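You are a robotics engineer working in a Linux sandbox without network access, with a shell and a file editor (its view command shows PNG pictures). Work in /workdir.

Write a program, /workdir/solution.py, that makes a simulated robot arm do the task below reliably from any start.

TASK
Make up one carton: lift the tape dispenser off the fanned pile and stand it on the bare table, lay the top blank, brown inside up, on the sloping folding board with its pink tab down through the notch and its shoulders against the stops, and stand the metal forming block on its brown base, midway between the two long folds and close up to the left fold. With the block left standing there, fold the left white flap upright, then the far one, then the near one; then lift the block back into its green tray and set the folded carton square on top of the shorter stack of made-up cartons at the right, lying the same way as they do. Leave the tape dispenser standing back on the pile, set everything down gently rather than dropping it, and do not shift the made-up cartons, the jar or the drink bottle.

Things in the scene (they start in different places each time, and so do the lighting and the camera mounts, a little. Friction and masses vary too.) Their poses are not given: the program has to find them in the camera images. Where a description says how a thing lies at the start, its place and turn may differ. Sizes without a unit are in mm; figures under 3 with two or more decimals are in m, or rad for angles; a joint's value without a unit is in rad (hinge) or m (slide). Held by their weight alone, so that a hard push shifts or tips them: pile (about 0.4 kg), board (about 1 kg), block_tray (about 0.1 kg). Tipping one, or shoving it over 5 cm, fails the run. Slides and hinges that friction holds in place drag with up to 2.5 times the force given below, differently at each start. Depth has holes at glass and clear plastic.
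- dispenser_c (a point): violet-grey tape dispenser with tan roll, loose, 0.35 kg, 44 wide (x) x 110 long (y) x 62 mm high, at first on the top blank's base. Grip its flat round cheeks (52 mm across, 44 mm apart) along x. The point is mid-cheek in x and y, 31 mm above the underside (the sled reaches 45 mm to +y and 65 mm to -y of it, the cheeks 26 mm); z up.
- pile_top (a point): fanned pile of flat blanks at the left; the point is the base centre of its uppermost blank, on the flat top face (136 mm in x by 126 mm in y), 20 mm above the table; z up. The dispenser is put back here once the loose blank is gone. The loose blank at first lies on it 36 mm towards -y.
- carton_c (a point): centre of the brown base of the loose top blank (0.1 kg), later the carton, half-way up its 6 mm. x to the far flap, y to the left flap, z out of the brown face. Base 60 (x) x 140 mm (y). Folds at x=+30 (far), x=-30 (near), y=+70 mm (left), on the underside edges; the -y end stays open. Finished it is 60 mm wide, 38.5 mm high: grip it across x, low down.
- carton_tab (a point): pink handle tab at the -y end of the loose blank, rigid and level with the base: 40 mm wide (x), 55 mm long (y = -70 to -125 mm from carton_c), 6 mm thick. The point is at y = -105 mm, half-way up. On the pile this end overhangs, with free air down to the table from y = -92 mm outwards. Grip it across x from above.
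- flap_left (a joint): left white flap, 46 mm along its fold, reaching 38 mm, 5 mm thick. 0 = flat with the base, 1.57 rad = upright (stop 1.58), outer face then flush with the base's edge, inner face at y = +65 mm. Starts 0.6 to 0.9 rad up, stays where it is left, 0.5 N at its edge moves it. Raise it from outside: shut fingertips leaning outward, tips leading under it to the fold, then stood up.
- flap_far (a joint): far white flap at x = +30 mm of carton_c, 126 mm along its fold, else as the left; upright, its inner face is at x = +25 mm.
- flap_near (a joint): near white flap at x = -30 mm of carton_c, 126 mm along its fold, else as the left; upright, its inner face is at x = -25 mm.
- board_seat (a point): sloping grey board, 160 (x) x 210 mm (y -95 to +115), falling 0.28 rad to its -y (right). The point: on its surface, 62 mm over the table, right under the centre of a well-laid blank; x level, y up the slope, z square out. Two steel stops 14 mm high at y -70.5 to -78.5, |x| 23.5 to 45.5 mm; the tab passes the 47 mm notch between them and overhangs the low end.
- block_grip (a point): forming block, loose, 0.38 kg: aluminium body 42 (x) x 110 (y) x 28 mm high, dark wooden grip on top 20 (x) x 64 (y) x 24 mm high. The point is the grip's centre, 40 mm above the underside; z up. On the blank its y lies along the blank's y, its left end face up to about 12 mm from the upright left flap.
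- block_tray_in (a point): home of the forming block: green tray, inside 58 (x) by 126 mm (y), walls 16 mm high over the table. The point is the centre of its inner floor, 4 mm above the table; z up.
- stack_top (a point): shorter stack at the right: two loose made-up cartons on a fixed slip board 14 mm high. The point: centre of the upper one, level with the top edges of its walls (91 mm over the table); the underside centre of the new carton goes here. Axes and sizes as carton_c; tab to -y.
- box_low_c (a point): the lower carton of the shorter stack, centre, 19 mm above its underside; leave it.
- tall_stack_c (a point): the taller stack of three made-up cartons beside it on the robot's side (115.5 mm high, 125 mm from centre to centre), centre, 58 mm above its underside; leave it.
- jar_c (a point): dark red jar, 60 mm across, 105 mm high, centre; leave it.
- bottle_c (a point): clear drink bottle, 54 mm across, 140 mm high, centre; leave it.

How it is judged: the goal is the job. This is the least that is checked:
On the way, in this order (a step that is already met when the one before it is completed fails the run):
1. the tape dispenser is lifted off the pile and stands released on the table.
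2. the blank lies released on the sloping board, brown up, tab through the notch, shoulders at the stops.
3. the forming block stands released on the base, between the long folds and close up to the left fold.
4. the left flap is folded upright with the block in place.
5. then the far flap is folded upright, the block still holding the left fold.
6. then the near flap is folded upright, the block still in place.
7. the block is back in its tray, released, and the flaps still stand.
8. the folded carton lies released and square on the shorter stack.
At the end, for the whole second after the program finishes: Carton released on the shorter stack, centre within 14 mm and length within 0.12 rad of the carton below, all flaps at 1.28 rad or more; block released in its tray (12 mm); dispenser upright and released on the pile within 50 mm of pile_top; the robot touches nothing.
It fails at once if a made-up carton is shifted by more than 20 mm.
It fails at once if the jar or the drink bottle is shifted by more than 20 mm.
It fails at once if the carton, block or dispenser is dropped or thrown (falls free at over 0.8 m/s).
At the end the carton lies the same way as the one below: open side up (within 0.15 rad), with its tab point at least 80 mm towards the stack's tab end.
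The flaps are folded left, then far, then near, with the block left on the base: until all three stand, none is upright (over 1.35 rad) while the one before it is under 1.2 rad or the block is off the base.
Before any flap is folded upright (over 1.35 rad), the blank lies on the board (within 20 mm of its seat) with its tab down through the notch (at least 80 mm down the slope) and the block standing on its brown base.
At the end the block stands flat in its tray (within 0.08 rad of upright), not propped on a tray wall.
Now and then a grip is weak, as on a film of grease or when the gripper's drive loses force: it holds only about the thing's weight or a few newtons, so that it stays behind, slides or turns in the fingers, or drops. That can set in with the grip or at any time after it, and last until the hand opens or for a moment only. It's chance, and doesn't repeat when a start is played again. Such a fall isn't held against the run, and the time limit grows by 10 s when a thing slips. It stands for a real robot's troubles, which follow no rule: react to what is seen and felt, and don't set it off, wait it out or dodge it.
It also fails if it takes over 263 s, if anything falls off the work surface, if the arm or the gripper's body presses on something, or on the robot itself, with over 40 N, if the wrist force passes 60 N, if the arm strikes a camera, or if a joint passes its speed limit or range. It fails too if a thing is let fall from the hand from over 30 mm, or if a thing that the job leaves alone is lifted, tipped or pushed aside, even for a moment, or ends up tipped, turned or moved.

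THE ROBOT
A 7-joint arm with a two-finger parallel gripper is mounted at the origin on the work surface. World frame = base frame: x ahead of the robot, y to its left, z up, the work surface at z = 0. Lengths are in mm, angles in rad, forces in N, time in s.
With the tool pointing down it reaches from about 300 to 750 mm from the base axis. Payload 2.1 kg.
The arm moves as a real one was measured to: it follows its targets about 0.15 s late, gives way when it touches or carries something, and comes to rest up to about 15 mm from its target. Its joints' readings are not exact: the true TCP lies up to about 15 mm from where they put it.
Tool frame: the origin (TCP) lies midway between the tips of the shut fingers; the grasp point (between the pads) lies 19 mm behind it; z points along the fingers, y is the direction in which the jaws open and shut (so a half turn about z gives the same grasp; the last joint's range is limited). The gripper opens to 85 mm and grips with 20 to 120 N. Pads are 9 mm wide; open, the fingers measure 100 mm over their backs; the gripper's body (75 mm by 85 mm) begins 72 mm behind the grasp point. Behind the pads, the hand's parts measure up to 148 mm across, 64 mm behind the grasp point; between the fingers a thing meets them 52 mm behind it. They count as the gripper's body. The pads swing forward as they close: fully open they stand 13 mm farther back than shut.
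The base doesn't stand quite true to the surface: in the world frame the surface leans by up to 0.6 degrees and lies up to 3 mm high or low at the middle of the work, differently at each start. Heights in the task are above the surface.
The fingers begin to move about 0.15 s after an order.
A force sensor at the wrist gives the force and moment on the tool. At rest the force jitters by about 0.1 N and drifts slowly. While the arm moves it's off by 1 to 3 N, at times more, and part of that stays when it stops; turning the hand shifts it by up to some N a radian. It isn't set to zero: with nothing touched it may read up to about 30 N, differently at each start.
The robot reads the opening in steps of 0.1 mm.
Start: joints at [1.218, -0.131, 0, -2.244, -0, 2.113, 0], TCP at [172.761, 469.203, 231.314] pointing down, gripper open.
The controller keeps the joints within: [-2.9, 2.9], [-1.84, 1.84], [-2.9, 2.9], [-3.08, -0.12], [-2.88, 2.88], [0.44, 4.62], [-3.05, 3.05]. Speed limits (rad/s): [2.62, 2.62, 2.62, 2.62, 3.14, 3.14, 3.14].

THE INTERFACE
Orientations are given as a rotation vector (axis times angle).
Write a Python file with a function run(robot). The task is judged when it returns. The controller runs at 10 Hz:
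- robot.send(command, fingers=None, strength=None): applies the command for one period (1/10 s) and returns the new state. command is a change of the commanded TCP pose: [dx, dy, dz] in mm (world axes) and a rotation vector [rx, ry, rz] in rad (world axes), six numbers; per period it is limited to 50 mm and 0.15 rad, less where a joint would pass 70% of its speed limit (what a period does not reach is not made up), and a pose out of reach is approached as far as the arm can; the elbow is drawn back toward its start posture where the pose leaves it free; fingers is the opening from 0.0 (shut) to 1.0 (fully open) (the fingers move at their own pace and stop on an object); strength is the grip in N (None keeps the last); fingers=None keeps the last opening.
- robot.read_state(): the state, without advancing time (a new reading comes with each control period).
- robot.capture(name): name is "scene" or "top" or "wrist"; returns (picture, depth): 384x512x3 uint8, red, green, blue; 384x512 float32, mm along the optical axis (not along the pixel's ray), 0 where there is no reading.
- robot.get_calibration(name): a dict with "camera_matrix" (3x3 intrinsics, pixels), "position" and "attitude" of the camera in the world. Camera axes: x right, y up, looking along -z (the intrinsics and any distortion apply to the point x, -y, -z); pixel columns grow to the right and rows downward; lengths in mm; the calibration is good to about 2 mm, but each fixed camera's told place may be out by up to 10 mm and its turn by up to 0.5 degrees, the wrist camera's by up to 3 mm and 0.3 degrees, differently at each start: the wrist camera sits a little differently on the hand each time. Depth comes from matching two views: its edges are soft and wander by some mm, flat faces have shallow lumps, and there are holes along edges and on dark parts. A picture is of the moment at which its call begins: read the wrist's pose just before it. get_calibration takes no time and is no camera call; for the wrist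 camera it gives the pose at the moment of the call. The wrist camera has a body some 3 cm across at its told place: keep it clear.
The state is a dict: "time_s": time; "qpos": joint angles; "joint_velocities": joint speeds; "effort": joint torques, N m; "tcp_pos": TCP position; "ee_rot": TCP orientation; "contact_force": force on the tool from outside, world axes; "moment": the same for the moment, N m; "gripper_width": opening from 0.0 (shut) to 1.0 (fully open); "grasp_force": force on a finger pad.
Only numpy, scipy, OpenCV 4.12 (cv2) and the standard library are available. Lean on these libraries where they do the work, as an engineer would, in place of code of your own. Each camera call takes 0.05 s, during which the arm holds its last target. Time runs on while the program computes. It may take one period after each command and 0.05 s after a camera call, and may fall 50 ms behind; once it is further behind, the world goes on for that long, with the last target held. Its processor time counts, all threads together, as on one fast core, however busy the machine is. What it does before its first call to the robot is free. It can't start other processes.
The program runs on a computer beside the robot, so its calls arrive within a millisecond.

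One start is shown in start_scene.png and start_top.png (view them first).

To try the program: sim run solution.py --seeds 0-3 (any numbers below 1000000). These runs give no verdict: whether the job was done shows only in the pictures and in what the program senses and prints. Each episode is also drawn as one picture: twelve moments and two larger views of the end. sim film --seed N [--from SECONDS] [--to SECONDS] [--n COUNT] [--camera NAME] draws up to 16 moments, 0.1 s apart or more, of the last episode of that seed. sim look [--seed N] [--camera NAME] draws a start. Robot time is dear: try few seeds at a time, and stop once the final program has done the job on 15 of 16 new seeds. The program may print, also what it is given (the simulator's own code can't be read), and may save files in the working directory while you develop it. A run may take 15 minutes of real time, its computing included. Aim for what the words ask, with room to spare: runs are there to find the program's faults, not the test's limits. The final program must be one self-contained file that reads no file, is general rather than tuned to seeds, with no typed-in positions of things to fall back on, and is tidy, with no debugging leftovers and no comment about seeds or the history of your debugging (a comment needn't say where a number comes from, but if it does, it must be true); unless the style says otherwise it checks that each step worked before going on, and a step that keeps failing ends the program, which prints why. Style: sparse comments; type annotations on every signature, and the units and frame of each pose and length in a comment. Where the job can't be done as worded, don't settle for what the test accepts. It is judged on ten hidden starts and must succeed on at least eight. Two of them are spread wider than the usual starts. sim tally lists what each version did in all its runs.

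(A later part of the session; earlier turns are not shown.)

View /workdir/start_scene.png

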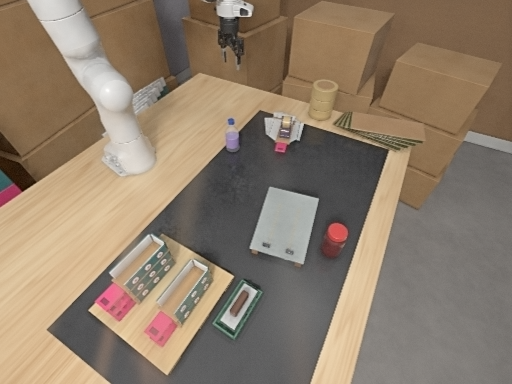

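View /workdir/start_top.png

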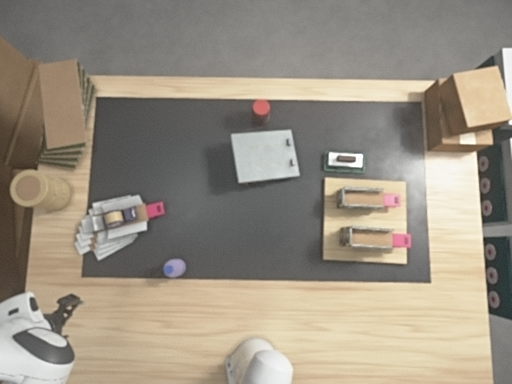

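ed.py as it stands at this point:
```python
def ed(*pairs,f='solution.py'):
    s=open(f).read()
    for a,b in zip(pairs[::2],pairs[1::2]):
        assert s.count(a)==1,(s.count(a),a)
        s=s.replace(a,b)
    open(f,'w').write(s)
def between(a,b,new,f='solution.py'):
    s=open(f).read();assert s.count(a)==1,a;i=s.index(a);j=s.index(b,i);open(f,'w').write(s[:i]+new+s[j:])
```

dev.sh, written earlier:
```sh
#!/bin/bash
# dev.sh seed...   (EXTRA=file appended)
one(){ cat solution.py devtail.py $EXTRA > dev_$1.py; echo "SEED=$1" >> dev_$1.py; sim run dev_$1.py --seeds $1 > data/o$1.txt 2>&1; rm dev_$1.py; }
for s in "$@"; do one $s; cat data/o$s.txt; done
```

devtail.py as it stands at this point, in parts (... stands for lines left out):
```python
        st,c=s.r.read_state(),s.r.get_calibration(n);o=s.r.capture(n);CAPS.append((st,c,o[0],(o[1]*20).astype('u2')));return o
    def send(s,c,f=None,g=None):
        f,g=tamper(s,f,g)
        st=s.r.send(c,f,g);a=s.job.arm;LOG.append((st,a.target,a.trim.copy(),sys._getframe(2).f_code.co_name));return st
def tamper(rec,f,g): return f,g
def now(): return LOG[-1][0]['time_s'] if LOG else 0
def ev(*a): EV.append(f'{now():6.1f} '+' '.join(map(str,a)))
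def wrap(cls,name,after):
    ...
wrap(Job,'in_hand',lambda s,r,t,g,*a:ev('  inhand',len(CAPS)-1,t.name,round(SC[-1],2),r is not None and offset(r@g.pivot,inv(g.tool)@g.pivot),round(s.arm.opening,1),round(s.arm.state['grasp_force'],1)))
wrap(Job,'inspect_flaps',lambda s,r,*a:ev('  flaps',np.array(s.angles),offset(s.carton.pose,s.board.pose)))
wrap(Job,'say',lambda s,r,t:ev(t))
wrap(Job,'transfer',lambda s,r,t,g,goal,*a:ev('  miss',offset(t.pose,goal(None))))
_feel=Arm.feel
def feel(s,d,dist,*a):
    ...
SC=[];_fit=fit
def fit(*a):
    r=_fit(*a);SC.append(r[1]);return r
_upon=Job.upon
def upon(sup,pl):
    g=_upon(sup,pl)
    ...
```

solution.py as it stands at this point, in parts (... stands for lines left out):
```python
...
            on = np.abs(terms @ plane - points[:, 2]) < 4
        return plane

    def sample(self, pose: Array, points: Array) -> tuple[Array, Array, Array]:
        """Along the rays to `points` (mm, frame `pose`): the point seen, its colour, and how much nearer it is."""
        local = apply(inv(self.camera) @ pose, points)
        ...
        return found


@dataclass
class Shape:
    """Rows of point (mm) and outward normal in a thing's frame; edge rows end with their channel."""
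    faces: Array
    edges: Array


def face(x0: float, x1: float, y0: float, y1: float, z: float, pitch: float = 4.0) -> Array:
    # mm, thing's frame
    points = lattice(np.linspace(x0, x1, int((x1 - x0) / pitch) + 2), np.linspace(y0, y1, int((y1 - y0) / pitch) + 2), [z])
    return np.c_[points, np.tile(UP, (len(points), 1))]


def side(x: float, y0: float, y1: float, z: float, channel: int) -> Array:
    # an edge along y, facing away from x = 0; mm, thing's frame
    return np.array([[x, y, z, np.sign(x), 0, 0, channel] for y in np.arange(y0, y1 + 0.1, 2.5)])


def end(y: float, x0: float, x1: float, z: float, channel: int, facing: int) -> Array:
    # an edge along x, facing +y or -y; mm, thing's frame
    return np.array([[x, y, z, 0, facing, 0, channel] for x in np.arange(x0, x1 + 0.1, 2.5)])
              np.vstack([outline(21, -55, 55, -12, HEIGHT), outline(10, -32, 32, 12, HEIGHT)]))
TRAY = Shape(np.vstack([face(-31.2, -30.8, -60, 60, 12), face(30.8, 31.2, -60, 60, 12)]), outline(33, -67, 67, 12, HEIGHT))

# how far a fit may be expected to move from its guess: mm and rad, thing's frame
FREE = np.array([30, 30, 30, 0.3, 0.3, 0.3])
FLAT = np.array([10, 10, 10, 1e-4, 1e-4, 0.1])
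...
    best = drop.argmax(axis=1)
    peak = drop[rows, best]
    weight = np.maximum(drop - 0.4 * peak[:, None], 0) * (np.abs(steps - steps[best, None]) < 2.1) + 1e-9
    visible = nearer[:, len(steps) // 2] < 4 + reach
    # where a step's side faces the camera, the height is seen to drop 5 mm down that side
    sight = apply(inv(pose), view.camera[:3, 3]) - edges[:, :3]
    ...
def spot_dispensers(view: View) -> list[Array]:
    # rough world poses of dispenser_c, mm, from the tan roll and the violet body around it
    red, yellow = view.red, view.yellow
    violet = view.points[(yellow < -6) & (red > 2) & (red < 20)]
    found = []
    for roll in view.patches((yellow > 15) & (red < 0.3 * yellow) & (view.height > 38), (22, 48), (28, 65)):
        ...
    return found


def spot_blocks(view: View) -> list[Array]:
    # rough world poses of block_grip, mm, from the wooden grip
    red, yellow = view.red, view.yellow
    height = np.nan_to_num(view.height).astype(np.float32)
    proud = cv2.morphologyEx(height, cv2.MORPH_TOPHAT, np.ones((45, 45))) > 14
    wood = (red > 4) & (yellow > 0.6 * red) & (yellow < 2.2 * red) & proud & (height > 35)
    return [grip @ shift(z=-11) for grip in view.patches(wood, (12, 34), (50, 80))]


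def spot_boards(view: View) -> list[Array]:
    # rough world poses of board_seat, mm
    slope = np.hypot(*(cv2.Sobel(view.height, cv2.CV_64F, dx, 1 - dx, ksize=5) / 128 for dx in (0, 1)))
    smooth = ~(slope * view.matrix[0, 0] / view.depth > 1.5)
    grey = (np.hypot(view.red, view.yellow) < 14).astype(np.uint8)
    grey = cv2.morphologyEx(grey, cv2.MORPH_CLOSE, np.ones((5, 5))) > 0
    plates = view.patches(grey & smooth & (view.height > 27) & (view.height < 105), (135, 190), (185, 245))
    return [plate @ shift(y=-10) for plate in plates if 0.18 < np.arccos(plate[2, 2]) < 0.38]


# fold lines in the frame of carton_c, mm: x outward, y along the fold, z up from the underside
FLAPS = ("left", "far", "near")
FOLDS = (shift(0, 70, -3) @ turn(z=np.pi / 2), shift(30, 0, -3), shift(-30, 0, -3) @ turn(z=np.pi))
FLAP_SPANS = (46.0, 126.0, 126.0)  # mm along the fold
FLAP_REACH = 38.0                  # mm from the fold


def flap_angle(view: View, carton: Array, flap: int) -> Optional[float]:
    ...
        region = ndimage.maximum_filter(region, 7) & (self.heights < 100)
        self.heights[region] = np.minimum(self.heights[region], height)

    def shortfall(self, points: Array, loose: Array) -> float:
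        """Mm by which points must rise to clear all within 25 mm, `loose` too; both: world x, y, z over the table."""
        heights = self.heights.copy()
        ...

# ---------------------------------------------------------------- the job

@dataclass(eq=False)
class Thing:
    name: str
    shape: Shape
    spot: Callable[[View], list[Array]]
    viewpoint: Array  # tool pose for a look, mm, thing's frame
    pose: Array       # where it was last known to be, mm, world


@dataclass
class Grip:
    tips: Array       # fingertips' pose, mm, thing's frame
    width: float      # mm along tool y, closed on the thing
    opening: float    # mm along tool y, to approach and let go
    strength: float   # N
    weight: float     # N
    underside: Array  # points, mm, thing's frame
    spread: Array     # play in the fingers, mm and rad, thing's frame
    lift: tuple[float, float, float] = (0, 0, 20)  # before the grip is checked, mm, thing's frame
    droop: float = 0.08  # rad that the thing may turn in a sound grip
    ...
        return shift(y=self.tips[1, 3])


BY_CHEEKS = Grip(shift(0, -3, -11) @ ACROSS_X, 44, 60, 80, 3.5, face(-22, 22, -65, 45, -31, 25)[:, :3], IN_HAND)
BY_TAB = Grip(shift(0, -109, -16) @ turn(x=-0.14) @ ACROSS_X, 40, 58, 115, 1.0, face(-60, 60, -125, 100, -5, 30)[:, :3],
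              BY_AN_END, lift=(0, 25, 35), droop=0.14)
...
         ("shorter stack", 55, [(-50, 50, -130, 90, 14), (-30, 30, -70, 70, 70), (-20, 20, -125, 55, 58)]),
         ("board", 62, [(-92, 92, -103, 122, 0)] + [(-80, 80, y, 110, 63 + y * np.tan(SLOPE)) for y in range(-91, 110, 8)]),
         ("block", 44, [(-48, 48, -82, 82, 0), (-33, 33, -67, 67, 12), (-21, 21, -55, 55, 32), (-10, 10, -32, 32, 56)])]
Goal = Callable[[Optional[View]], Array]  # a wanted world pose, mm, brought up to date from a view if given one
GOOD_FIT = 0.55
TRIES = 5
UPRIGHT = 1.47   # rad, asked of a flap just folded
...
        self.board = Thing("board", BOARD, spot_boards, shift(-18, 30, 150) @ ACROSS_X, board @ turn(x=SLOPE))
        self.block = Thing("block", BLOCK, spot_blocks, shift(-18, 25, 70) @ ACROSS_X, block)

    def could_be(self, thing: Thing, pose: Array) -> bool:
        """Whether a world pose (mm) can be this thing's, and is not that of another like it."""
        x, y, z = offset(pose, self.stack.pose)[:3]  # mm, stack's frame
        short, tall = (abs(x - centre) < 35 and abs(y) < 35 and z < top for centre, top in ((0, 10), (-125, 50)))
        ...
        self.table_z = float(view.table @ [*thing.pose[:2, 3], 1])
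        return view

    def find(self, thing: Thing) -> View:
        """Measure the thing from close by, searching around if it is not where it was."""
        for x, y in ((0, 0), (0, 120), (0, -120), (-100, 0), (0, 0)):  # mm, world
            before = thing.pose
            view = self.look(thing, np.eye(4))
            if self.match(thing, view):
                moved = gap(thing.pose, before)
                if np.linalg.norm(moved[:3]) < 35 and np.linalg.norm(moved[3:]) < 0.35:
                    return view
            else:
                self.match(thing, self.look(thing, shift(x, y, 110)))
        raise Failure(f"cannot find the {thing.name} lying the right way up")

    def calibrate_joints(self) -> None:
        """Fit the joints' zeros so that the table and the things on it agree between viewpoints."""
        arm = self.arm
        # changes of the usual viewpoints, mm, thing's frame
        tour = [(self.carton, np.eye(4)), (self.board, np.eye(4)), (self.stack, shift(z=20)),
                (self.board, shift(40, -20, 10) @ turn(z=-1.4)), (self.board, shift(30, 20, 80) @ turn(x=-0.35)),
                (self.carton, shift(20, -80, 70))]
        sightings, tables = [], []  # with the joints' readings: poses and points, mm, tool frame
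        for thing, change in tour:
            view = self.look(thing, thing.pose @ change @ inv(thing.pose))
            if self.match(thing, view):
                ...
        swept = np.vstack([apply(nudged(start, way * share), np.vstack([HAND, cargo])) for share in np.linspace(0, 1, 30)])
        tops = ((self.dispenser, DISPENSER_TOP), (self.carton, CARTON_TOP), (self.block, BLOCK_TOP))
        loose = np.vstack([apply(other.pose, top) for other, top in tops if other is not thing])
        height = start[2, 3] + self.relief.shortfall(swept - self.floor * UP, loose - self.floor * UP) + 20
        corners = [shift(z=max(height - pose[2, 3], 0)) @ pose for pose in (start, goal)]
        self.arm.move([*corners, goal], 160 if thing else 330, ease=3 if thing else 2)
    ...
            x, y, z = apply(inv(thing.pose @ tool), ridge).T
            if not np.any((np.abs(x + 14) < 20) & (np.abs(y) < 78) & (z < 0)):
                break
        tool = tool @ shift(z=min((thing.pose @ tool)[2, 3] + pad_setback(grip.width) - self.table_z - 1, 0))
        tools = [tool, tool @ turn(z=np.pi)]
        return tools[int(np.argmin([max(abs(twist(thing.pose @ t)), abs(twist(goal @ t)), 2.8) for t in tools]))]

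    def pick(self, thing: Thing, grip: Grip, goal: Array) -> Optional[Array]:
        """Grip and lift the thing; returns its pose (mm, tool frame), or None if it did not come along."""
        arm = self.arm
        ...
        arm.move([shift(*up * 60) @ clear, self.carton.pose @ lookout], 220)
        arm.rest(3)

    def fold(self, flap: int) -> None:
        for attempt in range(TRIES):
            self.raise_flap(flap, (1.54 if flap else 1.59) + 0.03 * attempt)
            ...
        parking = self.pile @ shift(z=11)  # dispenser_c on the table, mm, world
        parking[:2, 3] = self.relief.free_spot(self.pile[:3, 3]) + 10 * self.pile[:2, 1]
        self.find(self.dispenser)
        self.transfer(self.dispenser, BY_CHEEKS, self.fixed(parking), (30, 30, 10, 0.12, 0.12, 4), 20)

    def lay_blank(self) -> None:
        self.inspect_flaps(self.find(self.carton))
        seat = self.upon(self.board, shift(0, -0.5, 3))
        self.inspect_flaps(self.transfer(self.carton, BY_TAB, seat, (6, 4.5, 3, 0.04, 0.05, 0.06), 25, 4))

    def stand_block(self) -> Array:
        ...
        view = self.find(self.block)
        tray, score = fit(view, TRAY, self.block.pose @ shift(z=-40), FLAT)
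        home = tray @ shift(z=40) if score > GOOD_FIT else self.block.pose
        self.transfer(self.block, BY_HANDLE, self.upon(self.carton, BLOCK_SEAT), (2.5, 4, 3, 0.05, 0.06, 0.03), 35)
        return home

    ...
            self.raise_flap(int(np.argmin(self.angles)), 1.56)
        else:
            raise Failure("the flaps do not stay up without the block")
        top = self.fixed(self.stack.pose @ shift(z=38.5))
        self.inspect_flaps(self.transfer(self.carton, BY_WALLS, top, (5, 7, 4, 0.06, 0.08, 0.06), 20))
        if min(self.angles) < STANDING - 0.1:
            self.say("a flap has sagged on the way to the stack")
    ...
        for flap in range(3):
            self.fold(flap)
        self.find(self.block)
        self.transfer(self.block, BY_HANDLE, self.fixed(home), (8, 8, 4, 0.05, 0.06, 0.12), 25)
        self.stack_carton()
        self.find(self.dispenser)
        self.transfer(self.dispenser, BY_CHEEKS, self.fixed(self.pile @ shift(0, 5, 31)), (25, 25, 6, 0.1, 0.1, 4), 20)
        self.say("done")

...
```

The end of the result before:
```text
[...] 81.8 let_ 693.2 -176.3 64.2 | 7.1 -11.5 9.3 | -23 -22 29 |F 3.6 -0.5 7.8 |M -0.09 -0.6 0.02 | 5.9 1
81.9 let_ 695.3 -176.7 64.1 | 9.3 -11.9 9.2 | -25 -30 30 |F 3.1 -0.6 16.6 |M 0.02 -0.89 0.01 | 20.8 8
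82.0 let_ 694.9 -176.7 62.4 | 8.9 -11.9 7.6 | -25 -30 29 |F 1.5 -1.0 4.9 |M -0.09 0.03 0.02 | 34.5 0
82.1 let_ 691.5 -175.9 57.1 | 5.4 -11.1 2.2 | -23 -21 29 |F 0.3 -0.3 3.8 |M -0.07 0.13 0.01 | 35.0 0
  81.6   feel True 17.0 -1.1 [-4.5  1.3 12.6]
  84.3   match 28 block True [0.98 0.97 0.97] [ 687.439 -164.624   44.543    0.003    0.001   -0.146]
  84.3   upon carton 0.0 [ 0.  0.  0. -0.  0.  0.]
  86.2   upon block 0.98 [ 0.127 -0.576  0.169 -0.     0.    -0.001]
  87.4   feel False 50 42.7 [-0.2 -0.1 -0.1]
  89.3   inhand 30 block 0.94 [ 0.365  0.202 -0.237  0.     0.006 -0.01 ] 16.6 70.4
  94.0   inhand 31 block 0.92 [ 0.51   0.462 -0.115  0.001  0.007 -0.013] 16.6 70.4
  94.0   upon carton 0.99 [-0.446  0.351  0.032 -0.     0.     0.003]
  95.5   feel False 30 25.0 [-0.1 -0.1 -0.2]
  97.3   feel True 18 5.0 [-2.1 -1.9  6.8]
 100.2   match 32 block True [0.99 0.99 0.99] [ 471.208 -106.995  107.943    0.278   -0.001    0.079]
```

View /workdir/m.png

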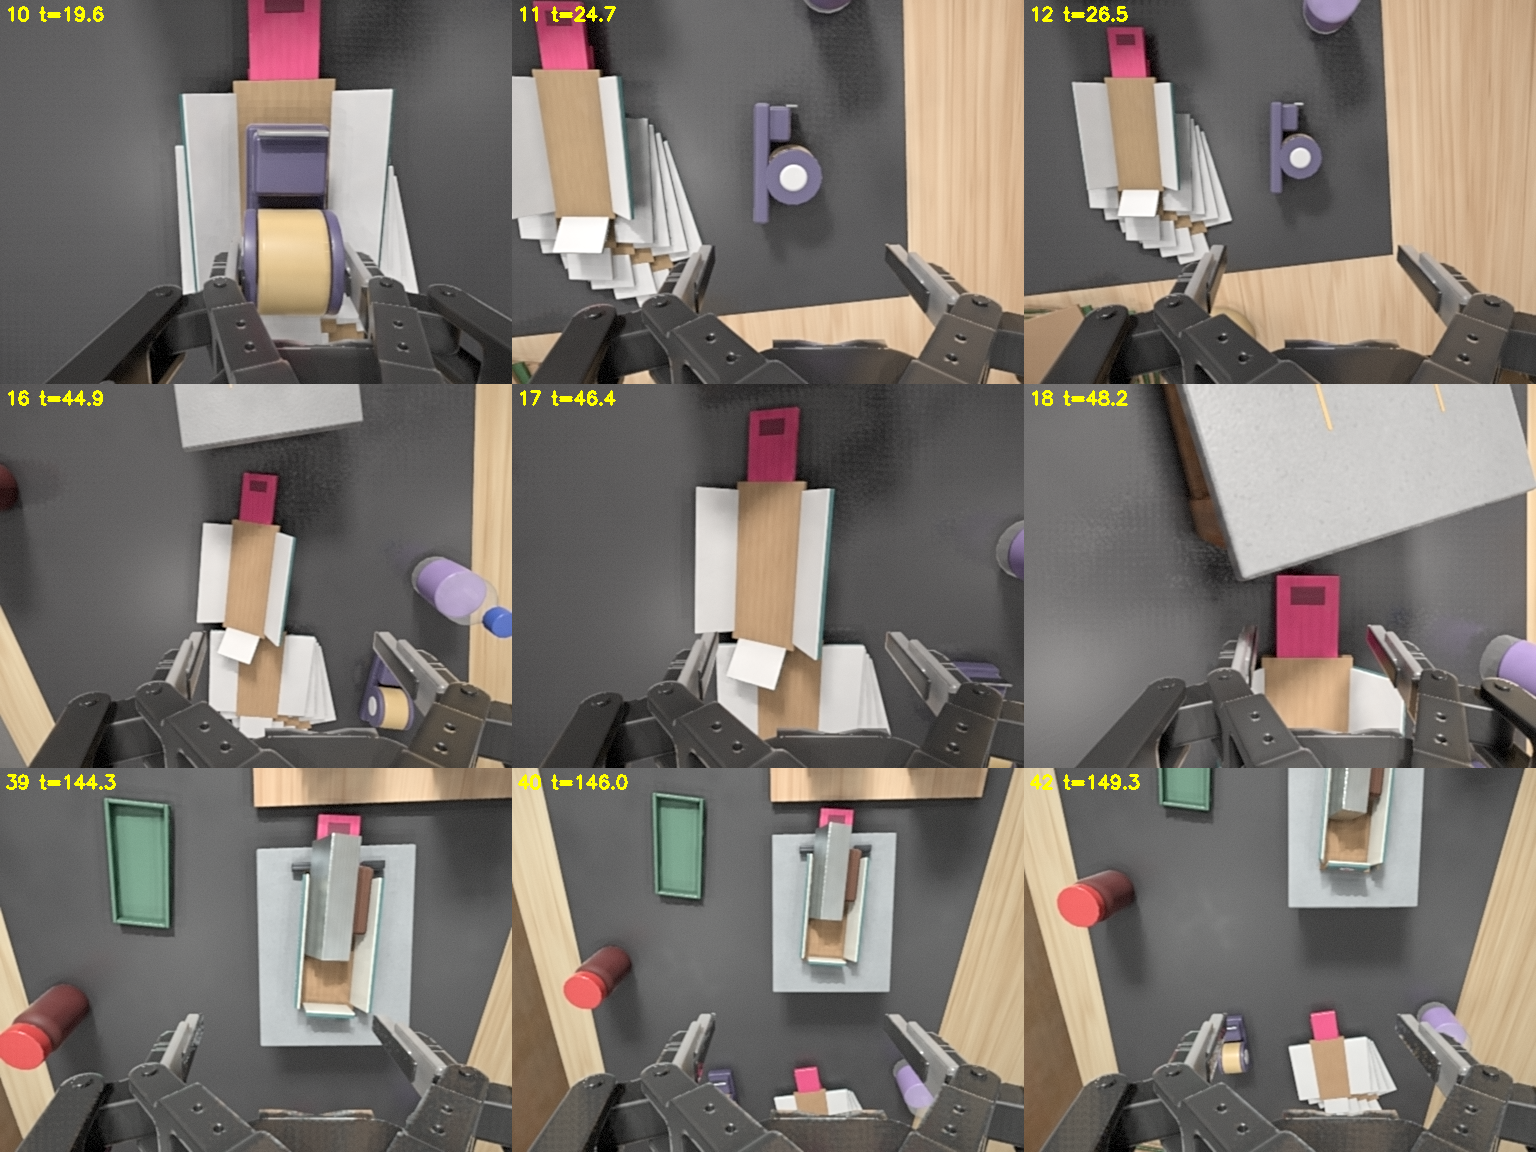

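```bash
cd /workdir; python3 - <<'E'
from ed import *
between("    visible = nearer[:, len",'\n\ndef fit(','''    # where a step's side faces the camera, the height drops 5 mm down that side and the shading is ambiguous
    sight = apply(inv(pose), view.camera[:3, 3]) - edges[:, :3]
    facing = np.maximum(np.sum(sight * edges[:, 3:6], axis=1) / sight[:, 2], 0)
    outward = weight @ steps / weight.sum(axis=1) - 5 * facing * (edges[:, 6] == HEIGHT)
    visible = (nearer[:, len(steps) // 2] < 4 + reach) & ((edges[:, 6] != CONTRAST) | (facing < 0.1))
    return np.where(visible & (peak > 1.8), outward, np.nan), visible
''')
between('def spot_blocks','# fold lines in','''def spot_blocks(view: View) -> list[Array]:
    # rough world poses of block_grip, mm, from the wooden grip
    wood = (view.red > 4) & (view.yellow > 0.6 * view.red) & (view.yellow < 2.2 * view.red)
    return [grip @ shift(z=-11) for grip in view.patches(wood & view.proud() & (view.height > 35), (12, 34), (50, 80))]


def spot_boards(view: View) -> list[Array]:
    # rough world poses of board_seat, mm
    plates = view.patches(view.grey_top() & (view.height > 27) & (view.height < 105), (135, 190), (185, 245))
    return [plate @ shift(y=-10) for plate in plates if 0.18 < np.arccos(plate[2, 2]) < 0.38]


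def spot_toppled_blocks(view: View) -> list[Array]:
    # rough world poses, mm, of the frame of TOPPLED_BLOCK
    flanks = view.patches(view.grey_top() & view.proud() & (view.height > 34), (16, 38), (90, 125))
    return [flank @ turn(z=yaw) @ shift(x=12) for flank in flanks for yaw in (0, np.pi)]


def spot_toppled_dispensers(view: View) -> list[Array]:
    # rough world poses, mm, of the frame of TOPPLED_DISPENSER
    flanks = view.patches(view.violet() & (view.height > 34), (48, 80), (95, 130))
    return [flank @ turn(z=yaw) @ shift(y=y) for flank in flanks for yaw in (0, np.pi) for y in (-10, 10)]


''')
ed('view.points[(yellow < -6) & (red > 2) & (red < 20)]','view.points[view.violet()]',
'    def sample(self','''    def violet(self) -> Array:
        return (self.yellow < -6) & (self.red > 2) & (self.red < 20)

    def proud(self) -> Array:
        # pixels over 14 mm higher (world z) than their surroundings
        return cv2.morphologyEx(np.nan_to_num(self.height, nan=200), cv2.MORPH_TOPHAT, np.ones((55, 55))) > 14

    def grey_top(self) -> Array:
        # grey pixels on faces that look upward
        slope = np.hypot(*(cv2.Sobel(self.height, cv2.CV_64F, dx, 1 - dx, ksize=5) / 128 for dx in (0, 1)))
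        grey = (np.hypot(self.red, self.yellow) < 14).astype(np.uint8)
        return (cv2.morphologyEx(grey, cv2.MORPH_CLOSE, np.ones((5, 5))) > 0) & ~(slope * self.matrix[0, 0] > 1.3 * self.depth)

    def sample(self''',
'# how far a fit may','''# lying on a side: mm, from the upper flank half-way up the thing; x from its underside to its top, z up
TOPPLED_BLOCK = Shape(np.vstack([face(-22, -2, -50, 50, 0, 6), face(10, 21, -26, 26, -11, 2.5)]),
                      outline(14, -55, 55, 0, HEIGHT) - [12, 0, 0, 0, 0, 0, 0])
TOPPLED_DISPENSER = Shape(
    np.vstack([face(-27, -23, -40, 40, 0), face(-8, 18, -18, 18, 0)]),
    np.vstack([side(-30.5, -40, 40, 0, HEIGHT),
               [[5 + 25.5 * np.cos(a), 25.5 * np.sin(a), 0, np.cos(a), np.sin(a), 0, HEIGHT] for a in np.linspace(-1.4, 1.4, 30)]]))

# how far a fit may''',
'''    pose: Array       # where it was last known to be, mm, world
''','''    pose: Array       # where it was last known to be, mm, world
    toppled: Optional["Toppled"] = None
''',
'BY_CHEEKS = ','''@dataclass
class Toppled:
    """A thing lying on its side."""
    thing: Thing
    grip: Grip
    hinge: Array  # the edge over which it tips upright: pose, mm, in the lying thing's frame
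    edge: tuple[float, float]  # the edge to lift: mm, x and z in the hinge's frame


BY_CHEEKS = ''',
'''
    def could_be(''','''        above = shift(-18, 25, 90) @ ACROSS_X
        self.block.toppled = Toppled(
            Thing("toppled block", TOPPLED_BLOCK, spot_toppled_blocks, above, block),
            Grip(shift(z=-26) @ ACROSS_X, 52, 70, 80, 3.7, face(-26, 26, -55, 55, -42, 25)[:, :3], IN_HAND),
            shift(-26, 0, -42), (52, 31))
        self.dispenser.toppled = Toppled(
            Thing("toppled dispenser", TOPPLED_DISPENSER, spot_toppled_dispensers, above, blank),
            Grip(shift(z=-32) @ ACROSS_X, 62, 80, 80, 3.5, face(-31, 31, -65, 65, -44, 25)[:, :3], IN_HAND),
            shift(-31, 0, -44), (62, 44))

    def could_be(''',
"Goal = Callable[[Optional[View]], Array]  # a wanted world pose, mm, brought up to date from a view if given one\n","",
'self.floor * UP) + 20','self.floor * UP) + (16 if thing else 25)')
between('    def find(self','    def calibrate_joints','''    def find(self, thing: Thing) -> View:
        """Measure the thing from close by; search for it, and stand it up, if need be."""
        for x, y in ((0, 0), (0, 0), (0, 120), (0, -120), (-100, 0), (0, 0)):  # mm, world
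            before = thing.pose
            view = self.look(thing, np.eye(4))
            if self.match(thing, view):
                moved = gap(thing.pose, before)
                if np.linalg.norm(moved[:3]) < 35 and np.linalg.norm(moved[3:]) < 0.35:
                    return view
            elif not self.stand_up(thing, view):
                view = self.look(thing, shift(x, y, 110))
                if not self.match(thing, view):
                    self.stand_up(thing, view)
        raise Failure(f"cannot find the {thing.name} lying so that it can be gripped")

    @staticmethod
    def refine(thing: Thing, view: View) -> None:
        pose, score = fit(view, thing.shape, thing.pose, KNOWN)
        if score > GOOD_FIT:
            thing.pose = pose

''')
between('        tool = tool @ shift(z=min((thing','        tools = [tool','''        if apply(thing.pose @ tool, HAND[:3])[:, 2].min() < self.table_z + 1:
            # so close to the table, the jaws are kept level and just clear of it
            grasp = thing.pose @ tool
            tool = tool @ turn(x=-np.arctan(grasp[2, 1] / grasp[2, 2]))
            tool = tool @ shift(z=min(grasp[2, 3] + pad_setback(grip.width) - self.table_z - 1, 0))
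''')
between('    def pick(self','    def fold(self','''    def pick(self, thing: Thing, grip: Grip, goal: Array, leeway: float) -> Optional[Array]:
        """Grip and lift the thing for a goal (mm, world); returns its pose (mm, tool frame) if it came along."""
        arm = self.arm
        tool = self.grasp_for(thing, grip, goal)
        arm.fingers(grip.opening, wait=False)
        self.travel(thing.pose @ tool @ shift(z=-50))
        arm.settle(2.5)
        free = arm.rest(1)
        self.refine(thing, self.view())
        grasp = thing.pose @ tool  # mm, world
        arm.step(grasp @ shift(z=-50))
        if not arm.feel(grasp[:3, 2], 50, 45, 7, free):
            arm.settle()
        elif offset(arm.pose, grasp)[2] < -14:
            self.say(f"the fingers met something on the way to the {thing.name}")
            self.let_go(grip)
            return None
        else:
            arm.move([arm.pose @ shift(z=-3)], 40)
        arm.fingers(0, grip.strength)
        grasp, lift = arm.target, thing.pose[:3, :3] @ grip.lift  # mm, world
        up = lift / np.linalg.norm(lift)
        pinched = inv(arm.pose) @ thing.pose @ grip.pivot  # mm, tool frame; the pads then square it up
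        pinched = pinched @ turn(y=-np.arctan(pinched[1, 2] / pinched[1, 0]))
        try:
            if not -11 < arm.opening - grip.width < 4 or arm.state["grasp_force"] < 0.6 * grip.strength:
                raise Slip(f"{arm.state['grasp_force']:.0f} N at {arm.opening:.0f} mm")
            arm.held_width, arm.load = arm.opening, grip.weight
            for pose in arm.path([shift(*lift) @ grasp], 70, 1, 2) + [shift(*lift) @ grasp] * 3:
                arm.step(pose)
                if arm.state["grasp_force"] < 0.6 * grip.strength:
                    raise Slip("the fingers lost force")
            held = self.in_hand(thing, grip, pinched @ inv(grip.pivot), self.view())
            if held is None:
                raise Slip("it is not seen in the fingers")
            moved = offset(held @ grip.pivot, pinched)
            if np.linalg.norm(moved[1:3]) > 4.5 * leeway or abs(moved[3]) > grip.droop * leeway:
                raise Slip("it moved in the fingers")
            return held
        except Slip as slip:
            self.say(f"poor grip on the {thing.name}: {slip}")
            arm.held_width = None
            free = arm.rest(3)
            lifted = gap(arm.target, grasp)[:3] @ up
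            if arm.opening > grip.width - 12 and lifted > 1:
                arm.feel(-up, lifted, 25, grip.weight + 2, free)
            self.let_go(grip)
            return None

    def put(self, thing: Thing, grip: Grip, held: Array, place: Place) -> None:
        """Carry the thing (`held`: its pose, mm, tool frame) to its place and lower it until it is felt to rest."""
        arm = self.arm
        hover = shift(0, place.slide, place.hover)
        try:
            self.travel(place.pose @ hover @ inv(held), thing, apply(held, grip.underside))
            arm.settle(1.5)
            view = self.view()
            seen = self.in_hand(thing, grip, held, view)
            held = held if seen is None else seen
            if place.support:
                self.refine(place.support, view)
            arm.move([place.pose @ hover @ inv(held)], 60, 0.5)
            free = arm.rest(2)
            press = grip.weight + 1.8
            if not arm.feel(-place.pose[:3, 2], place.hover - 5, 30, press + 2, free):
                arm.settle()
                arm.feel(-place.pose[:3, 2], 18, 9, press, free)
            if place.slide:
                arm.feel(-place.pose[:3, 1], place.slide + 1.5, 8, 5, arm.rest(1))
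            arm.rest(2)
        except Slip as slip:
            self.say(f"lost the {thing.name}: {slip}")
        thing.pose = arm.pose @ held
        self.let_go(grip)

    def transfer(self, thing: Thing, grip: Grip, place: Place) -> View:
        """Move a thing that was just measured until it is seen to be in its place."""
        for attempt in range(TRIES):
            held = self.pick(thing, grip, place.pose, 1 + 0.4 * attempt)
            if held is not None:
                self.put(thing, grip, held, place)
            view = self.find(thing)
            if place.support and held is not None:
                self.refine(place.support, view)
                if not place.holds(thing.pose):
                    self.match(place.support, self.look(place.support, np.eye(4)))
                    view = self.find(thing)
            if place.holds(thing.pose):
                self.say(f"{thing.name} set down {np.hypot(*offset(thing.pose, place.pose)[:2]):.1f} mm from its place")
                return view
        raise Failure(f"the {thing.name} is not in its place after {TRIES} tries")

    # -- folding and tipping

    def swing_up(self, hinge: Array, reach: float, start: float, finish: float, lean: float, bite: float) -> None:
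        """Lead the shut, leaning fingertips under an edge and stand them up, following it from `start` to `finish` rad.

        hinge: world pose, mm (x outward, z up); reach: mm from it to the edge; bite: mm pushed inside the edge's arc.
        """
        arm = self.arm
        hand = ACROSS_Y if abs(twist(hinge @ ACROSS_Y)) < 2.3 else turn(z=np.pi) @ ACROSS_Y

        def touching(angle: float, tilt: float, back: float) -> Array:
            # TCP pose, mm, world, with the fingers' side `back` mm outside the edge
            out, up = reach * np.cos(angle) + back, reach * np.sin(angle)  # mm, hinge's frame
            under = min(17 - 4 * angle, (up - 1.5 - 9 * np.sin(tilt)) / np.cos(tilt))
            return hinge @ shift(out, 0, up) @ turn(y=tilt) @ shift(4.5, 0, -under) @ hand

        lean = min(lean, 0.75 * start)
        while lean > 0.04 and not reachable(touching(start, lean, 6 + 14 * lean)):
            lean -= 0.05
        entry = touching(start, lean, 6 + 14 * lean)
        outward, upward = hinge[:3, 0], hinge[:3, 2]
        arm.fingers(0, wait=False)
        arm.move([shift(*upward * 70) @ entry], 250)
        arm.move([shift(*upward * 30) @ entry], 130)
        arm.settle(2.0)
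        free = arm.rest(1)
        if not arm.feel(-upward, 30, 35, 3.5, free):
            arc = [touching(start + (finish - start) * share, lean - (lean + 0.03) * share ** 1.5, -bite * share ** 0.5)
                   for share in np.linspace(0, 1, 8)]
            for pose in arm.path(arc, 0.55 * reach, 0.3, 2):
                arm.step(pose)
                if np.linalg.norm(arm.state["contact_force"] - free) > 7:
                    self.say("the fingers met more resistance than expected")
                    break
            else:
                arm.settle()
        arm.move([shift(*outward * 7) @ arm.target], 40)

    def stand_up(self, thing: Thing, view: View) -> bool:
        """If the view shows the thing on its side, lay it on the bare table and tip it upright."""
        if thing.toppled is None:
            return False
        lying, hinge, edge = thing.toppled.thing, thing.toppled.hinge, thing.toppled.edge
        if not self.match(lying, view):
            return False
        self.say(f"the {thing.name} lies on its side")
        thing.pose = levelled(lying.pose) @ shift(z=-20)
        self.find(lying)
        yaw = np.clip(np.arctan2(lying.pose[1, 0], lying.pose[0, 0]), -1.5, 1.5)
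        spot = shift(*self.relief.free_spot(lying.pose[:3, 3]), self.table_z - hinge[2, 3]) @ turn(z=yaw)  # mm, world
        self.transfer(lying, thing.toppled.grip, Place(spot, (30, 30, 10, 0.12, 0.12, 0.5)))
        start = float(np.arctan2(edge[1], edge[0]))
        self.swing_up(lying.pose @ hinge, float(np.hypot(*edge)), start, start + 1.0, 0.45, 18)
        self.arm.move([shift(z=50) @ self.arm.target], 150)
        thing.pose = lying.pose @ hinge @ shift(-30, 0, 35)
        if thing.pose[1, 1] < 0:
            thing.pose = thing.pose @ turn(z=np.pi)
        return True

    def raise_flap(self, flap: int, finish: float) -> None:
        start = self.angles[flap]
        self.swing_up(self.carton.pose @ FOLDS[flap], FLAP_REACH, start, finish, 0.3 if flap else 0.45, 3 * (start < 0.3))
        lookout = shift(65, 0, 105) @ ACROSS_Y if flap else shift(-18, 45, 125) @ ACROSS_X  # mm, frame of carton_c
        self.arm.move([shift(*self.carton.pose[:3, 2] * 60) @ self.arm.target, self.carton.pose @ lookout], 220)
        self.arm.rest(3)

''')
ed('BY_CHEEKS = ','''@dataclass
class Place:
    local: Array             # wanted pose, mm, in the support's frame, or the world if there is none
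    limits: Sequence[float]  # how far off a thing may be: mm and rad, in that pose's frame
    support: Optional[Thing] = None
    hover: float = 20.0      # mm along its z from which a thing is lowered
    slide: float = 0.0       # mm along its -y that a thing is slid once it is down

    @property
    def pose(self) -> Array:
        # mm, world
        return self.support.pose @ self.local if self.support else self.local

    def holds(self, pose: Array) -> bool:
        # pose: mm, world
        return bool(np.all(np.abs(offset(pose, self.pose)) < self.limits))


BY_CHEEKS = ''',
'self.fixed(parking), (30, 30, 10, 0.12, 0.12, 4), 20)','Place(parking, (30, 30, 10, 0.12, 0.12, 4)))\n        self.relief.occupy(apply(self.dispenser.pose, DISPENSER_TOP))',
'self.upon(self.board, shift(0, -0.5, 3))','Place(shift(0, -0.5, 3), (5, 3, 3, 0.04, 0.05, 0.05), self.board, hover=25, slide=4)','seat, (6, 4.5, 3, 0.04, 0.05, 0.06), 25, 4)','seat)',
'self.transfer(self.block, BY_HANDLE, self.upon(self.carton, BLOCK_SEAT), (2.5, 4, 3, 0.05, 0.06, 0.03), 35)','seat = Place(BLOCK_SEAT, (2.5, 4, 3, 0.05, 0.06, 0.03), self.carton, hover=30)\n        self.inspect_flaps(self.transfer(self.block, BY_HANDLE, seat))',
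'self.fixed(self.stack.pose @ shift(z=38.5))','Place(self.stack.pose @ shift(z=38.5), (5, 7, 4, 0.06, 0.08, 0.06))','top, (5, 7, 4, 0.06, 0.08, 0.06), 20)','top)',
'self.fixed(home), (8, 8, 4, 0.05, 0.06, 0.12), 25)','Place(home, (8, 8, 4, 0.05, 0.06, 0.12), hover=22))',
'self.fixed(self.pile @ shift(0, 5, 31)), (25, 25, 6, 0.1, 0.1, 4), 20)','Place(self.pile @ shift(0, 5, 31), (25, 25, 6, 0.1, 0.1, 4)))',
'    def shortfall','''    def occupy(self, points: Array) -> None:
        # points: mm, world
        self.bare[self.cells(points)] = False

    def shortfall''')
between('_upon=Job.upon','_ls=','''_ref=Job.refine
def ref(t,v):
    p=t.pose;_ref(t,v);ev('  refine',t.name,round(SC[-1],2),offset(t.pose,p))
Job.refine=staticmethod(ref)
''',f='devtail.py')
ed('goal(None)','goal.pose',"st=s.r.send(c,f,g);a=s.job.arm;","st=s.r.send(c,f,g);a=s.job.arm\n        if a.held_width and st['grasp_force']<.7*a.state['grasp_force']: ev('WEAK',round(st['grasp_force']))\n        st2=dict(st);T=link_frames(st['qpos']+a.zeros)[-1];st2['tcp_pos']=T[:3,3];st2['ee_rot']=gap(T,np.eye(4))[3:];","LOG.append((st,","LOG.append((st2,",f='devtail.py')
E
time EXTRA=drop.py ./dev.sh 7 2 8; grep -h -A24 DROP data/r[72].txt;  grep -h -A22 DROP data/r8.txt | tail -24
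```

```text
seed 7: ran (236.12 s, 0.62 s of it while the program computed)
  peaks (forces smoothed over 0.04 s; joint_speed as a share of its limit): {'wrist_N': 11.4, 'joint_speed': 0.57}
  printed:
      21.8 s  lost the dispenser: it left the fingers
      24.9 s  the dispenser lies on its side
      49.9 s  toppled dispenser set down 1.7 mm from its place
      57.3 s  the fingers met more resistance than expected
      83.8 s  dispenser set down 1.6 mm from its place
      93.7 s  lost the carton: it left the fingers
     117.8 s  carton set down 2.9 mm from its place
     135.2 s  block set down 0.9 mm from its place
     147.0 s  left flap at 1.57 rad
     158.6 s  far flap at 1.56 rad
     168.5 s  near flap at 1.59 rad
     178.2 s  lost the block: it left the fingers
     195.3 s  block set down 0.6 mm from its place
     215.7 s  carton set down 2.6 mm from its place
     234.7 s  dispenser set down 0.2 mm from its place
     234.7 s  done
seed 7 drawn, picture: /workdir/pics/film_24_7.png
1 run
seed 2: ran (219.68 s, 0.58 s of it while the program computed)
  peaks (forces smoothed over 0.04 s; joint_speed as a share of its limit): {'wrist_N': 52.06, 'joint_speed': 0.5}
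  printed:
      30.7 s  dispenser set down 0.5 mm from its place
      40.3 s  lost the carton: it left the fingers
      54.0 s  poor grip on the carton: 112 N at 29 mm
      61.7 s  poor grip on the carton: 112 N at 28 mm
     100.9 s  carton set down 0.2 mm from its place
     117.9 s  block set down 0.8 mm from its place
     128.8 s  left flap at 1.57 rad
     139.7 s  far flap at 1.57 rad
     150.0 s  near flap at 1.52 rad
     159.5 s  lost the block: it left the fingers
     179.8 s  block set down 0.7 mm from its place
     201.4 s  carton set down 0.8 mm from its place
     218.3 s  dispenser set down 21.4 mm from its place
     218.3 s  done
seed 2 drawn, picture: /workdir/pics/film_25_2.png
1 run
seed 8: ran (213.04 s, 0.64 s of it while the program computed)
  peaks (forces smoothed over 0.04 s; joint_speed as a share of its limit): {'wrist_N': 9.75, 'joint_speed': 0.49}
  printed:
      30.1 s  dispenser set down 0.9 mm from its place
      39.7 s  lost the carton: it left the fingers
      68.5 s  carton set down 0.2 mm from its place
      78.5 s  lost the block: it left the fingers
      90.1 s  poor grip on the block: the fingers lost force
     110.0 s  block set down 0.4 mm from its place
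     120.9 s  left flap at 1.58 rad
     131.9 s  far flap at 1.56 rad
     142.1 s  near flap at 1.58 rad
     151.6 s  lost the block: it left the fingers
     156.2 s  the block lies on its side
     179.5 s  toppled block set down 0.9 mm from its place
     187.2 s  the fingers met more resistance than expected
     194.7 s  the fingers met something on the way to the block
     199.5 s  the fingers met something on the way to the block
     204.3 s  the fingers met something on the way to the block
     209.1 s  the fingers met something on the way to the block
    Stopped: the block is not in its place after 5 tries
seed 8 drawn, picture: /workdir/pics/film_26_8.png
1 run
  39.6 DROP
  39.7 WEAK 0
  40.3 lost the carton: it left the fingers
  43.5   match 16 carton True [0.9  0.88 0.  ] [528.973 210.886  21.383   0.129   0.378  -0.257]
  45.4   match 17 carton True [0.   0.97 0.97] [529.475 211.702  21.448   0.128   0.38   -0.262]
  45.4   refine board 0.0 [-0. -0.  0.  0. -0. -0.]
  47.2   match 18 board True [0. 1. 1.] [472.836 -43.066  62.863   0.287  -0.006  -0.036]
  49.1   match 19 carton True [1.   0.91 0.91] [529.52  211.739  21.498   0.128   0.381  -0.261]
  51.2   refine carton 0.97 [ 0.084  0.185 -0.175  0.    -0.    -0.001]
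  52.5   feel False 50 42.1 [-0.1 -0.2  0.4]
  54.0 poor grip on the carton: 112 N at 29 mm
  57.3   match 21 carton True [0.97 0.95 0.95] [529.006 211.899  21.172   0.136   0.371  -0.32 ]
  59.4   refine carton 0.99 [ 0.172  0.241 -0.179 -0.    -0.    -0.001]
  60.7   feel False 50 42.1 [0.1 0.4 0.4]
  61.7 poor grip on the carton: 112 N at 28 mm
  65.0   match 23 carton True [0.99 0.89 0.89] [529.736 212.047  20.831   0.117   0.507  -0.36 ]
  67.1   refine carton 0.71 [ 0.258  0.288 -0.127 -0.    -0.    -0.   ]
  68.4   feel False 50 42.1 [0.6 0.  0.1]
  70.8   inhand 25 carton 0.72 [ 1.571  0.925 -8.065  0.059  0.11  -0.154] 28.3 112.6
  76.3   inhand 26 carton 0.98 [ 0.836  0.613 -8.39   0.027  0.295 -0.159] 28.3 112.4
  76.3   refine board 0.45 [ 0.  0. -0.  0. -0. -0.]
  78.2   feel False 20 13.8 [-0.1 -0.1  0.3]
  80.0   feel True 18 3.8 [-2.5 -0.5  4.6]
  80.7   feel False 5.5 2.4 [ 1.5  1.1 -1.4]
  84.1   match 27 carton True [0.45 1.   1.  ] [468.299 -46.677  71.924   0.194   0.002   0.023]
--
 158.8 DROP
 158.9 WEAK 0
 159.5 lost the block: it left the fingers
 162.4   match 45 block True [0.95 0.95 0.  ] [ 592.935 -137.442   40.459    0.009    0.004    0.18 ]
 164.2   match 46 block True [0.   0.97 0.97] [ 593.004 -136.579   40.412    0.012    0.001    0.176]
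 165.8   refine block 0.97 [ 0.266 -0.36   0.07  -0.     0.    -0.001]
 167.0   feel False 50 42.2 [ 0.4 -0.5 -0.1]
 168.9   inhand 48 block 0.97 [ 0.62   0.042 -0.461  0.     0.002 -0.008] 16.5 70.4
 173.2   inhand 49 block 0.95 [ 0.626  0.182 -0.427 -0.     0.003 -0.008] 16.5 70.4
 174.4   feel False 17 10.4 [0.  0.3 0.3]
 176.9   feel True 18 4.6 [-1.7  1.   7.9]
 179.8   match 50 block True [0.95 0.98 0.98] [ 676.238 -229.11    44.041    0.011   -0.003    0.17 ]
 179.8 block set down 0.7 mm from its place
 179.8   miss [-0.7    0.224  0.149 -0.    -0.003  0.009]
 181.5   match 51 shorter stack True [0.99 0.39 1.  ] [ 512.319 -378.689   54.17     0.01     0.001   -0.09 ]
 183.4   match 52 carton True [1. 1. 1.] [474.423 -43.547  65.604   0.288  -0.007  -0.042]
 183.4   flaps [1.57 1.53 1.55] [ 1.452 -0.03   2.89  -0.    -0.004 -0.005]
 185.0   refine carton 0.99 [0.26  0.112 0.031 0.001 0.    0.001]
 186.2   feel False 50 41.8 [ 0.1  0.2 -0. ]
 188.5   inhand 54 carton 0.97 [ 0.101  1.163 -1.324  0.002  0.001 -0.007] 57.0 43.5
 194.2   inhand 55 carton 0.97 [ 0.076  1.151 -1.347  0.003  0.    -0.006] 57.0 43.5
 195.4   feel False 15.0 10.3 [-0.1  0.1  0.5]
 198.3   feel True 18 4.8 [-0.8  0.5  4.3]
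 201.4   match 56 carton True [0.99 0.32 0.99] [ 511.612 -378.735   92.691    0.008   -0.005   -0.088]
 201.4 carton set down 0.8 mm from its place
--
 211.8 DROP
 211.9 WEAK 0
 214.2   inhand 60 dispenser 0.46 False 42.4 87.7
 215.4   feel True 15.0 -10.1 [-1.5  0.3  7.2]
 218.3   match 61 dispenser True [0.46 1.   0.  ] [522.72  374.468  55.233   0.007  -0.009  -0.3  ]
 218.3 dispenser set down 21.4 mm from its place
 218.3   miss [-21.386   0.382   0.536   0.002  -0.006  -0.019]
 218.3 done
--
  21.1 DROP
  21.2 WEAK 0
  21.8 lost the dispenser: it left the fingers
  24.9   match 11 dispenser False [1. 1. 0.] [391.96  397.176  88.715   0.006  -0.004  -0.124]
  24.9   match 11 toppled dispenser True [1. 1. 0.] [364.929 398.898  48.248   0.015  -0.01    3.05 ]
  24.9 the dispenser lies on its side
  28.6   match 12 toppled dispenser True [1.   0.79 1.  ] [364.56  398.991  48.192   0.019  -0.002   3.046]
  30.3   refine toppled dispenser 1.0 [ 0.282 -0.653  0.19  -0.     0.     0.   ]
  31.6   feel False 50 41.9 [ 0.3  0.3 -0.4]
  35.0   inhand 14 toppled dispenser 0.93 [ 0.718 -0.745 -1.315 -0.006 -0.     0.001] 58.9 89.2
  42.8   inhand 15 toppled dispenser 0.95 [ 0.557 -0.963 -1.29  -0.005 -0.     0.001] 58.9 89.2
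  44.0   feel False 15.0 8.9 [-0.1  0.1 -0. ]
  46.6   feel True 18 4.9 [-0.5 -1.   2.8]
  49.9   match 16 toppled dispenser True [0.45 0.41 1.  ] [362.392 400.818  48.203   0.012  -0.016   1.503]
  49.9 toppled dispenser set down 1.7 mm from its place
  49.9   miss [-1.685 -0.011 -0.486 -0.001 -0.018  0.003]
  55.0   feel False 30 24.3 [ 0.  -0.5 -0.2]
  57.3 the fingers met more resistance than expected
  61.7   match 17 dispenser True [1.   1.   0.58] [354.664 334.489  35.18    0.013  -0.006  -1.726]
  66.0   match 18 dispenser True [0.58 1.   1.  ] [355.167 334.568  35.32    0.019  -0.018  -1.716]
  67.7   refine dispenser 1.0 [-0.24   0.021 -0.018 -0.    -0.     0.   ]
  69.0   feel False 50 42.0 [-0.2  0.4  0.4]
  71.5   inhand 20 dispenser 1.0 [ 0.12  -0.476  0.538 -0.005 -0.001  0.005] 41.9 82.3
  76.7   inhand 21 dispenser 1.0 [-0.055 -0.431  0.464 -0.005 -0.001  0.006] 41.9 82.1
  78.0   feel False 15.0 12.0 [ 0.3  0.1 -0.2]
--
  93.0 DROP
  93.0 WEAK 0
  93.7 lost the carton: it left the fingers
  97.0   match 26 carton True [0.93 0.88 0.  ] [574.254 234.639  63.256  -0.539  -0.015  -0.043]
  98.3   match 27 carton True [0. 1. 1.] [574.772 234.505  63.515  -0.539  -0.012  -0.045]
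  98.3   refine board 1.0 [ 0.499 -0.     0.194  0.    -0.    -0.001]
  99.8   match 28 board True [1. 1. 1.] [568.983  60.866  64.023   0.289   0.008   0.053]
 101.4   match 29 carton True [1. 1. 1.] [574.793 234.473  63.469  -0.54   -0.014  -0.045]
 103.0   refine carton 1.0 [ 0.434  0.107  0.254 -0.     0.    -0.001]
 104.3   feel False 50 42.6 [ 0.1 -0.1  0. ]
 106.6   inhand 31 carton 0.93 [-0.221 -0.959 -1.449 -0.236  0.004 -0.007] 32.9 114.7
 111.0   inhand 32 carton 0.74 [-0.272 -1.81  -1.1   -0.244  0.001 -0.003] 32.9 114.7
 111.0   refine board 0.63 [ 0.486  0.     0.53  -0.    -0.     0.001]
 112.4   feel False 20 16.7 [-0.2 -0.1  0.3]
 113.8   feel True 18 5.2 [-0.6 -1.5  3.6]
 114.5   feel False 5.5 6.0 [ 0.3  1.4 -1.4]
 117.8   match 33 carton True [1.   0.44 1.  ] [566.405  59.867  66.943   0.29    0.007   0.065]
 117.8   refine board 0.97 [-0.215  0.631 -0.381  0.001 -0.     0.   ]
 117.8 carton set down 2.9 mm from its place
 117.8   miss [-2.897 -0.118 -0.102  0.     0.001  0.011]
 117.8   flaps [0.63 0.72 0.74] [-2.897 -0.618  2.898  0.     0.001  0.011]
 119.2   match 34 block True [0.97 0.99 0.99] [ 598.528 -139.168   44.471    0.011   -0.005    0.045]
 120.9   refine block 0.96 [ 0.015  0.119  0.192  0.     0.    -0.001]
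 122.2   feel False 50 42.2 [-0.1  0.2 -0. ]
 125.2   inhand 36 block 0.96 [ 0.311  0.063 -0.504 -0.001  0.003  0.001] 16.6 69.6
--
 177.5 DROP
 177.6 WEAK 0
 178.2 lost the block: it left the fingers
 181.1   match 45 block True [0.96 0.99 0.  ] [ 591.763 -121.46    50.73     0.133    0.009    0.047]
 182.7   match 46 block True [0.   0.97 0.97] [ 592.101 -120.755   51.079    0.135   -0.001    0.05 ]
 184.2   refine block 0.98 [ 0.092 -0.029  0.19   0.     0.    -0.001]
 185.4   feel False 50 42.2 [0.3 0.  0.3]
 187.3   inhand 48 block 0.97 [ 0.289 -0.635 -0.36  -0.     0.003 -0.003] 16.6 69.6
 189.4   inhand 49 block 0.96 [ 0.322 -0.749 -0.382  0.002  0.004 -0.004] 16.6 69.6
 190.7   feel False 17 13.2 [-0.  -0.2  0.1]
 192.4   feel True 18 4.5 [-1.4  0.2  7. ]
 195.3   match 50 block True [0.96 0.98 0.98] [ 601.691 -134.396   44.475    0.01    -0.       0.055]
 195.3 block set down 0.6 mm from its place
 195.3   miss [-0.346  0.456  0.244 -0.001  0.005  0.005]
 197.0   match 51 shorter stack True [0.17 1.   1.  ] [ 519.617 -353.102   53.95     0.01     0.002    0.028]
 199.1   match 52 carton True [1.  0.5 1. ] [565.609  60.897  67.312   0.29    0.008   0.062]
 199.1   flaps [1.55 1.56 1.58] [-3.635  0.515  2.946  0.     0.003  0.007]
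 200.6   refine carton 1.0 [ 0.184 -0.209  0.131  0.    -0.     0.   ]
 201.8   feel False 50 42.1 [-0.4  0.5  0.4]
 203.8   inhand 54 carton 1.0 [-0.057  0.499 -0.706  0.003 -0.001  0.003] 57.0 44.2
 208.2   inhand 55 carton 1.0 [ 0.019  0.493 -0.698  0.002 -0.002  0.003] 57.0 44.2
 209.4   feel False 15.0 11.8 [ 0.  -0.1 -0.3]
 212.4   feel True 18 4.6 [-1.3  1.1  4.8]
 215.7   match 56 carton True [1.   0.25 1.  ] [ 517.696 -351.899   92.512    0.011   -0.001    0.028]
 215.7 carton set down 2.6 mm from its place
--
 150.9 DROP
 151.0 WEAK 0
 151.6 lost the block: it left the fingers
 154.5   match 43 block False [0.94 0.13 0.  ] [ 567.681 -132.106  161.944    0.153   -0.013    0.016]
 154.5   match 43 toppled block False [0.13 0.   0.  ] [ 677.5   -177.5     53.217    0.       0.      -0.05 ]
 156.2   match 44 block False [0.   0.41 0.  ] [ 567.681 -132.106  161.944    0.153   -0.013    0.016]
 156.2   match 44 toppled block True [0.42 0.84 0.  ] [ 488.431 -172.396   98.071   -0.759    0.418   -2.964]
 156.2 the block lies on its side
 159.9   match 45 toppled block True [0.84 0.   0.83] [ 488.265 -170.954   97.737   -0.779    0.399   -2.991]
 163.0   refine toppled block 0.87 [ 0.194  0.068  0.869 -0.001  0.     0.005]
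 164.2   feel False 50 42.9 [ 0.8 -0.2  0.4]
 167.5   inhand 47 toppled block 1.0 [ 3.064  0.707 -4.942 -0.006  0.022  0.034] 51.4 83.5
 173.6   inhand 48 toppled block 1.0 [ 3.23   0.764 -4.892 -0.021  0.037  0.047] 51.4 83.3
 174.8   feel False 15.0 5.2 [1.2 0.9 5. ]
 176.4   feel True 18 0.6 [0.5 1.  6.8]
 179.5   match 49 toppled block True [1. 1. 1.] [656.959  83.162  47.768  -0.001   0.005  -1.514]
 179.5 toppled block set down 0.9 mm from its place
 179.5   miss [-0.698 -0.493  4.306 -0.004  0.003 -0.014]
 184.4   feel False 30 24.6 [-0.1 -0.4  1.3]
 187.2 the fingers met more resistance than expected
 191.1   match 50 block True [1.   0.94 0.43] [645.746 157.889  44.811   0.069   0.074   1.537]
 192.1   match 51 block True [0.43 0.96 0.96] [646.61  157.832  44.64    0.067   0.079   1.541]
 193.7   refine block 0.97 [-0.201  0.377  0.021  0.     0.    -0.001]

real	5m15.557s
user	0m0.124s
sys	0m0.038s
```

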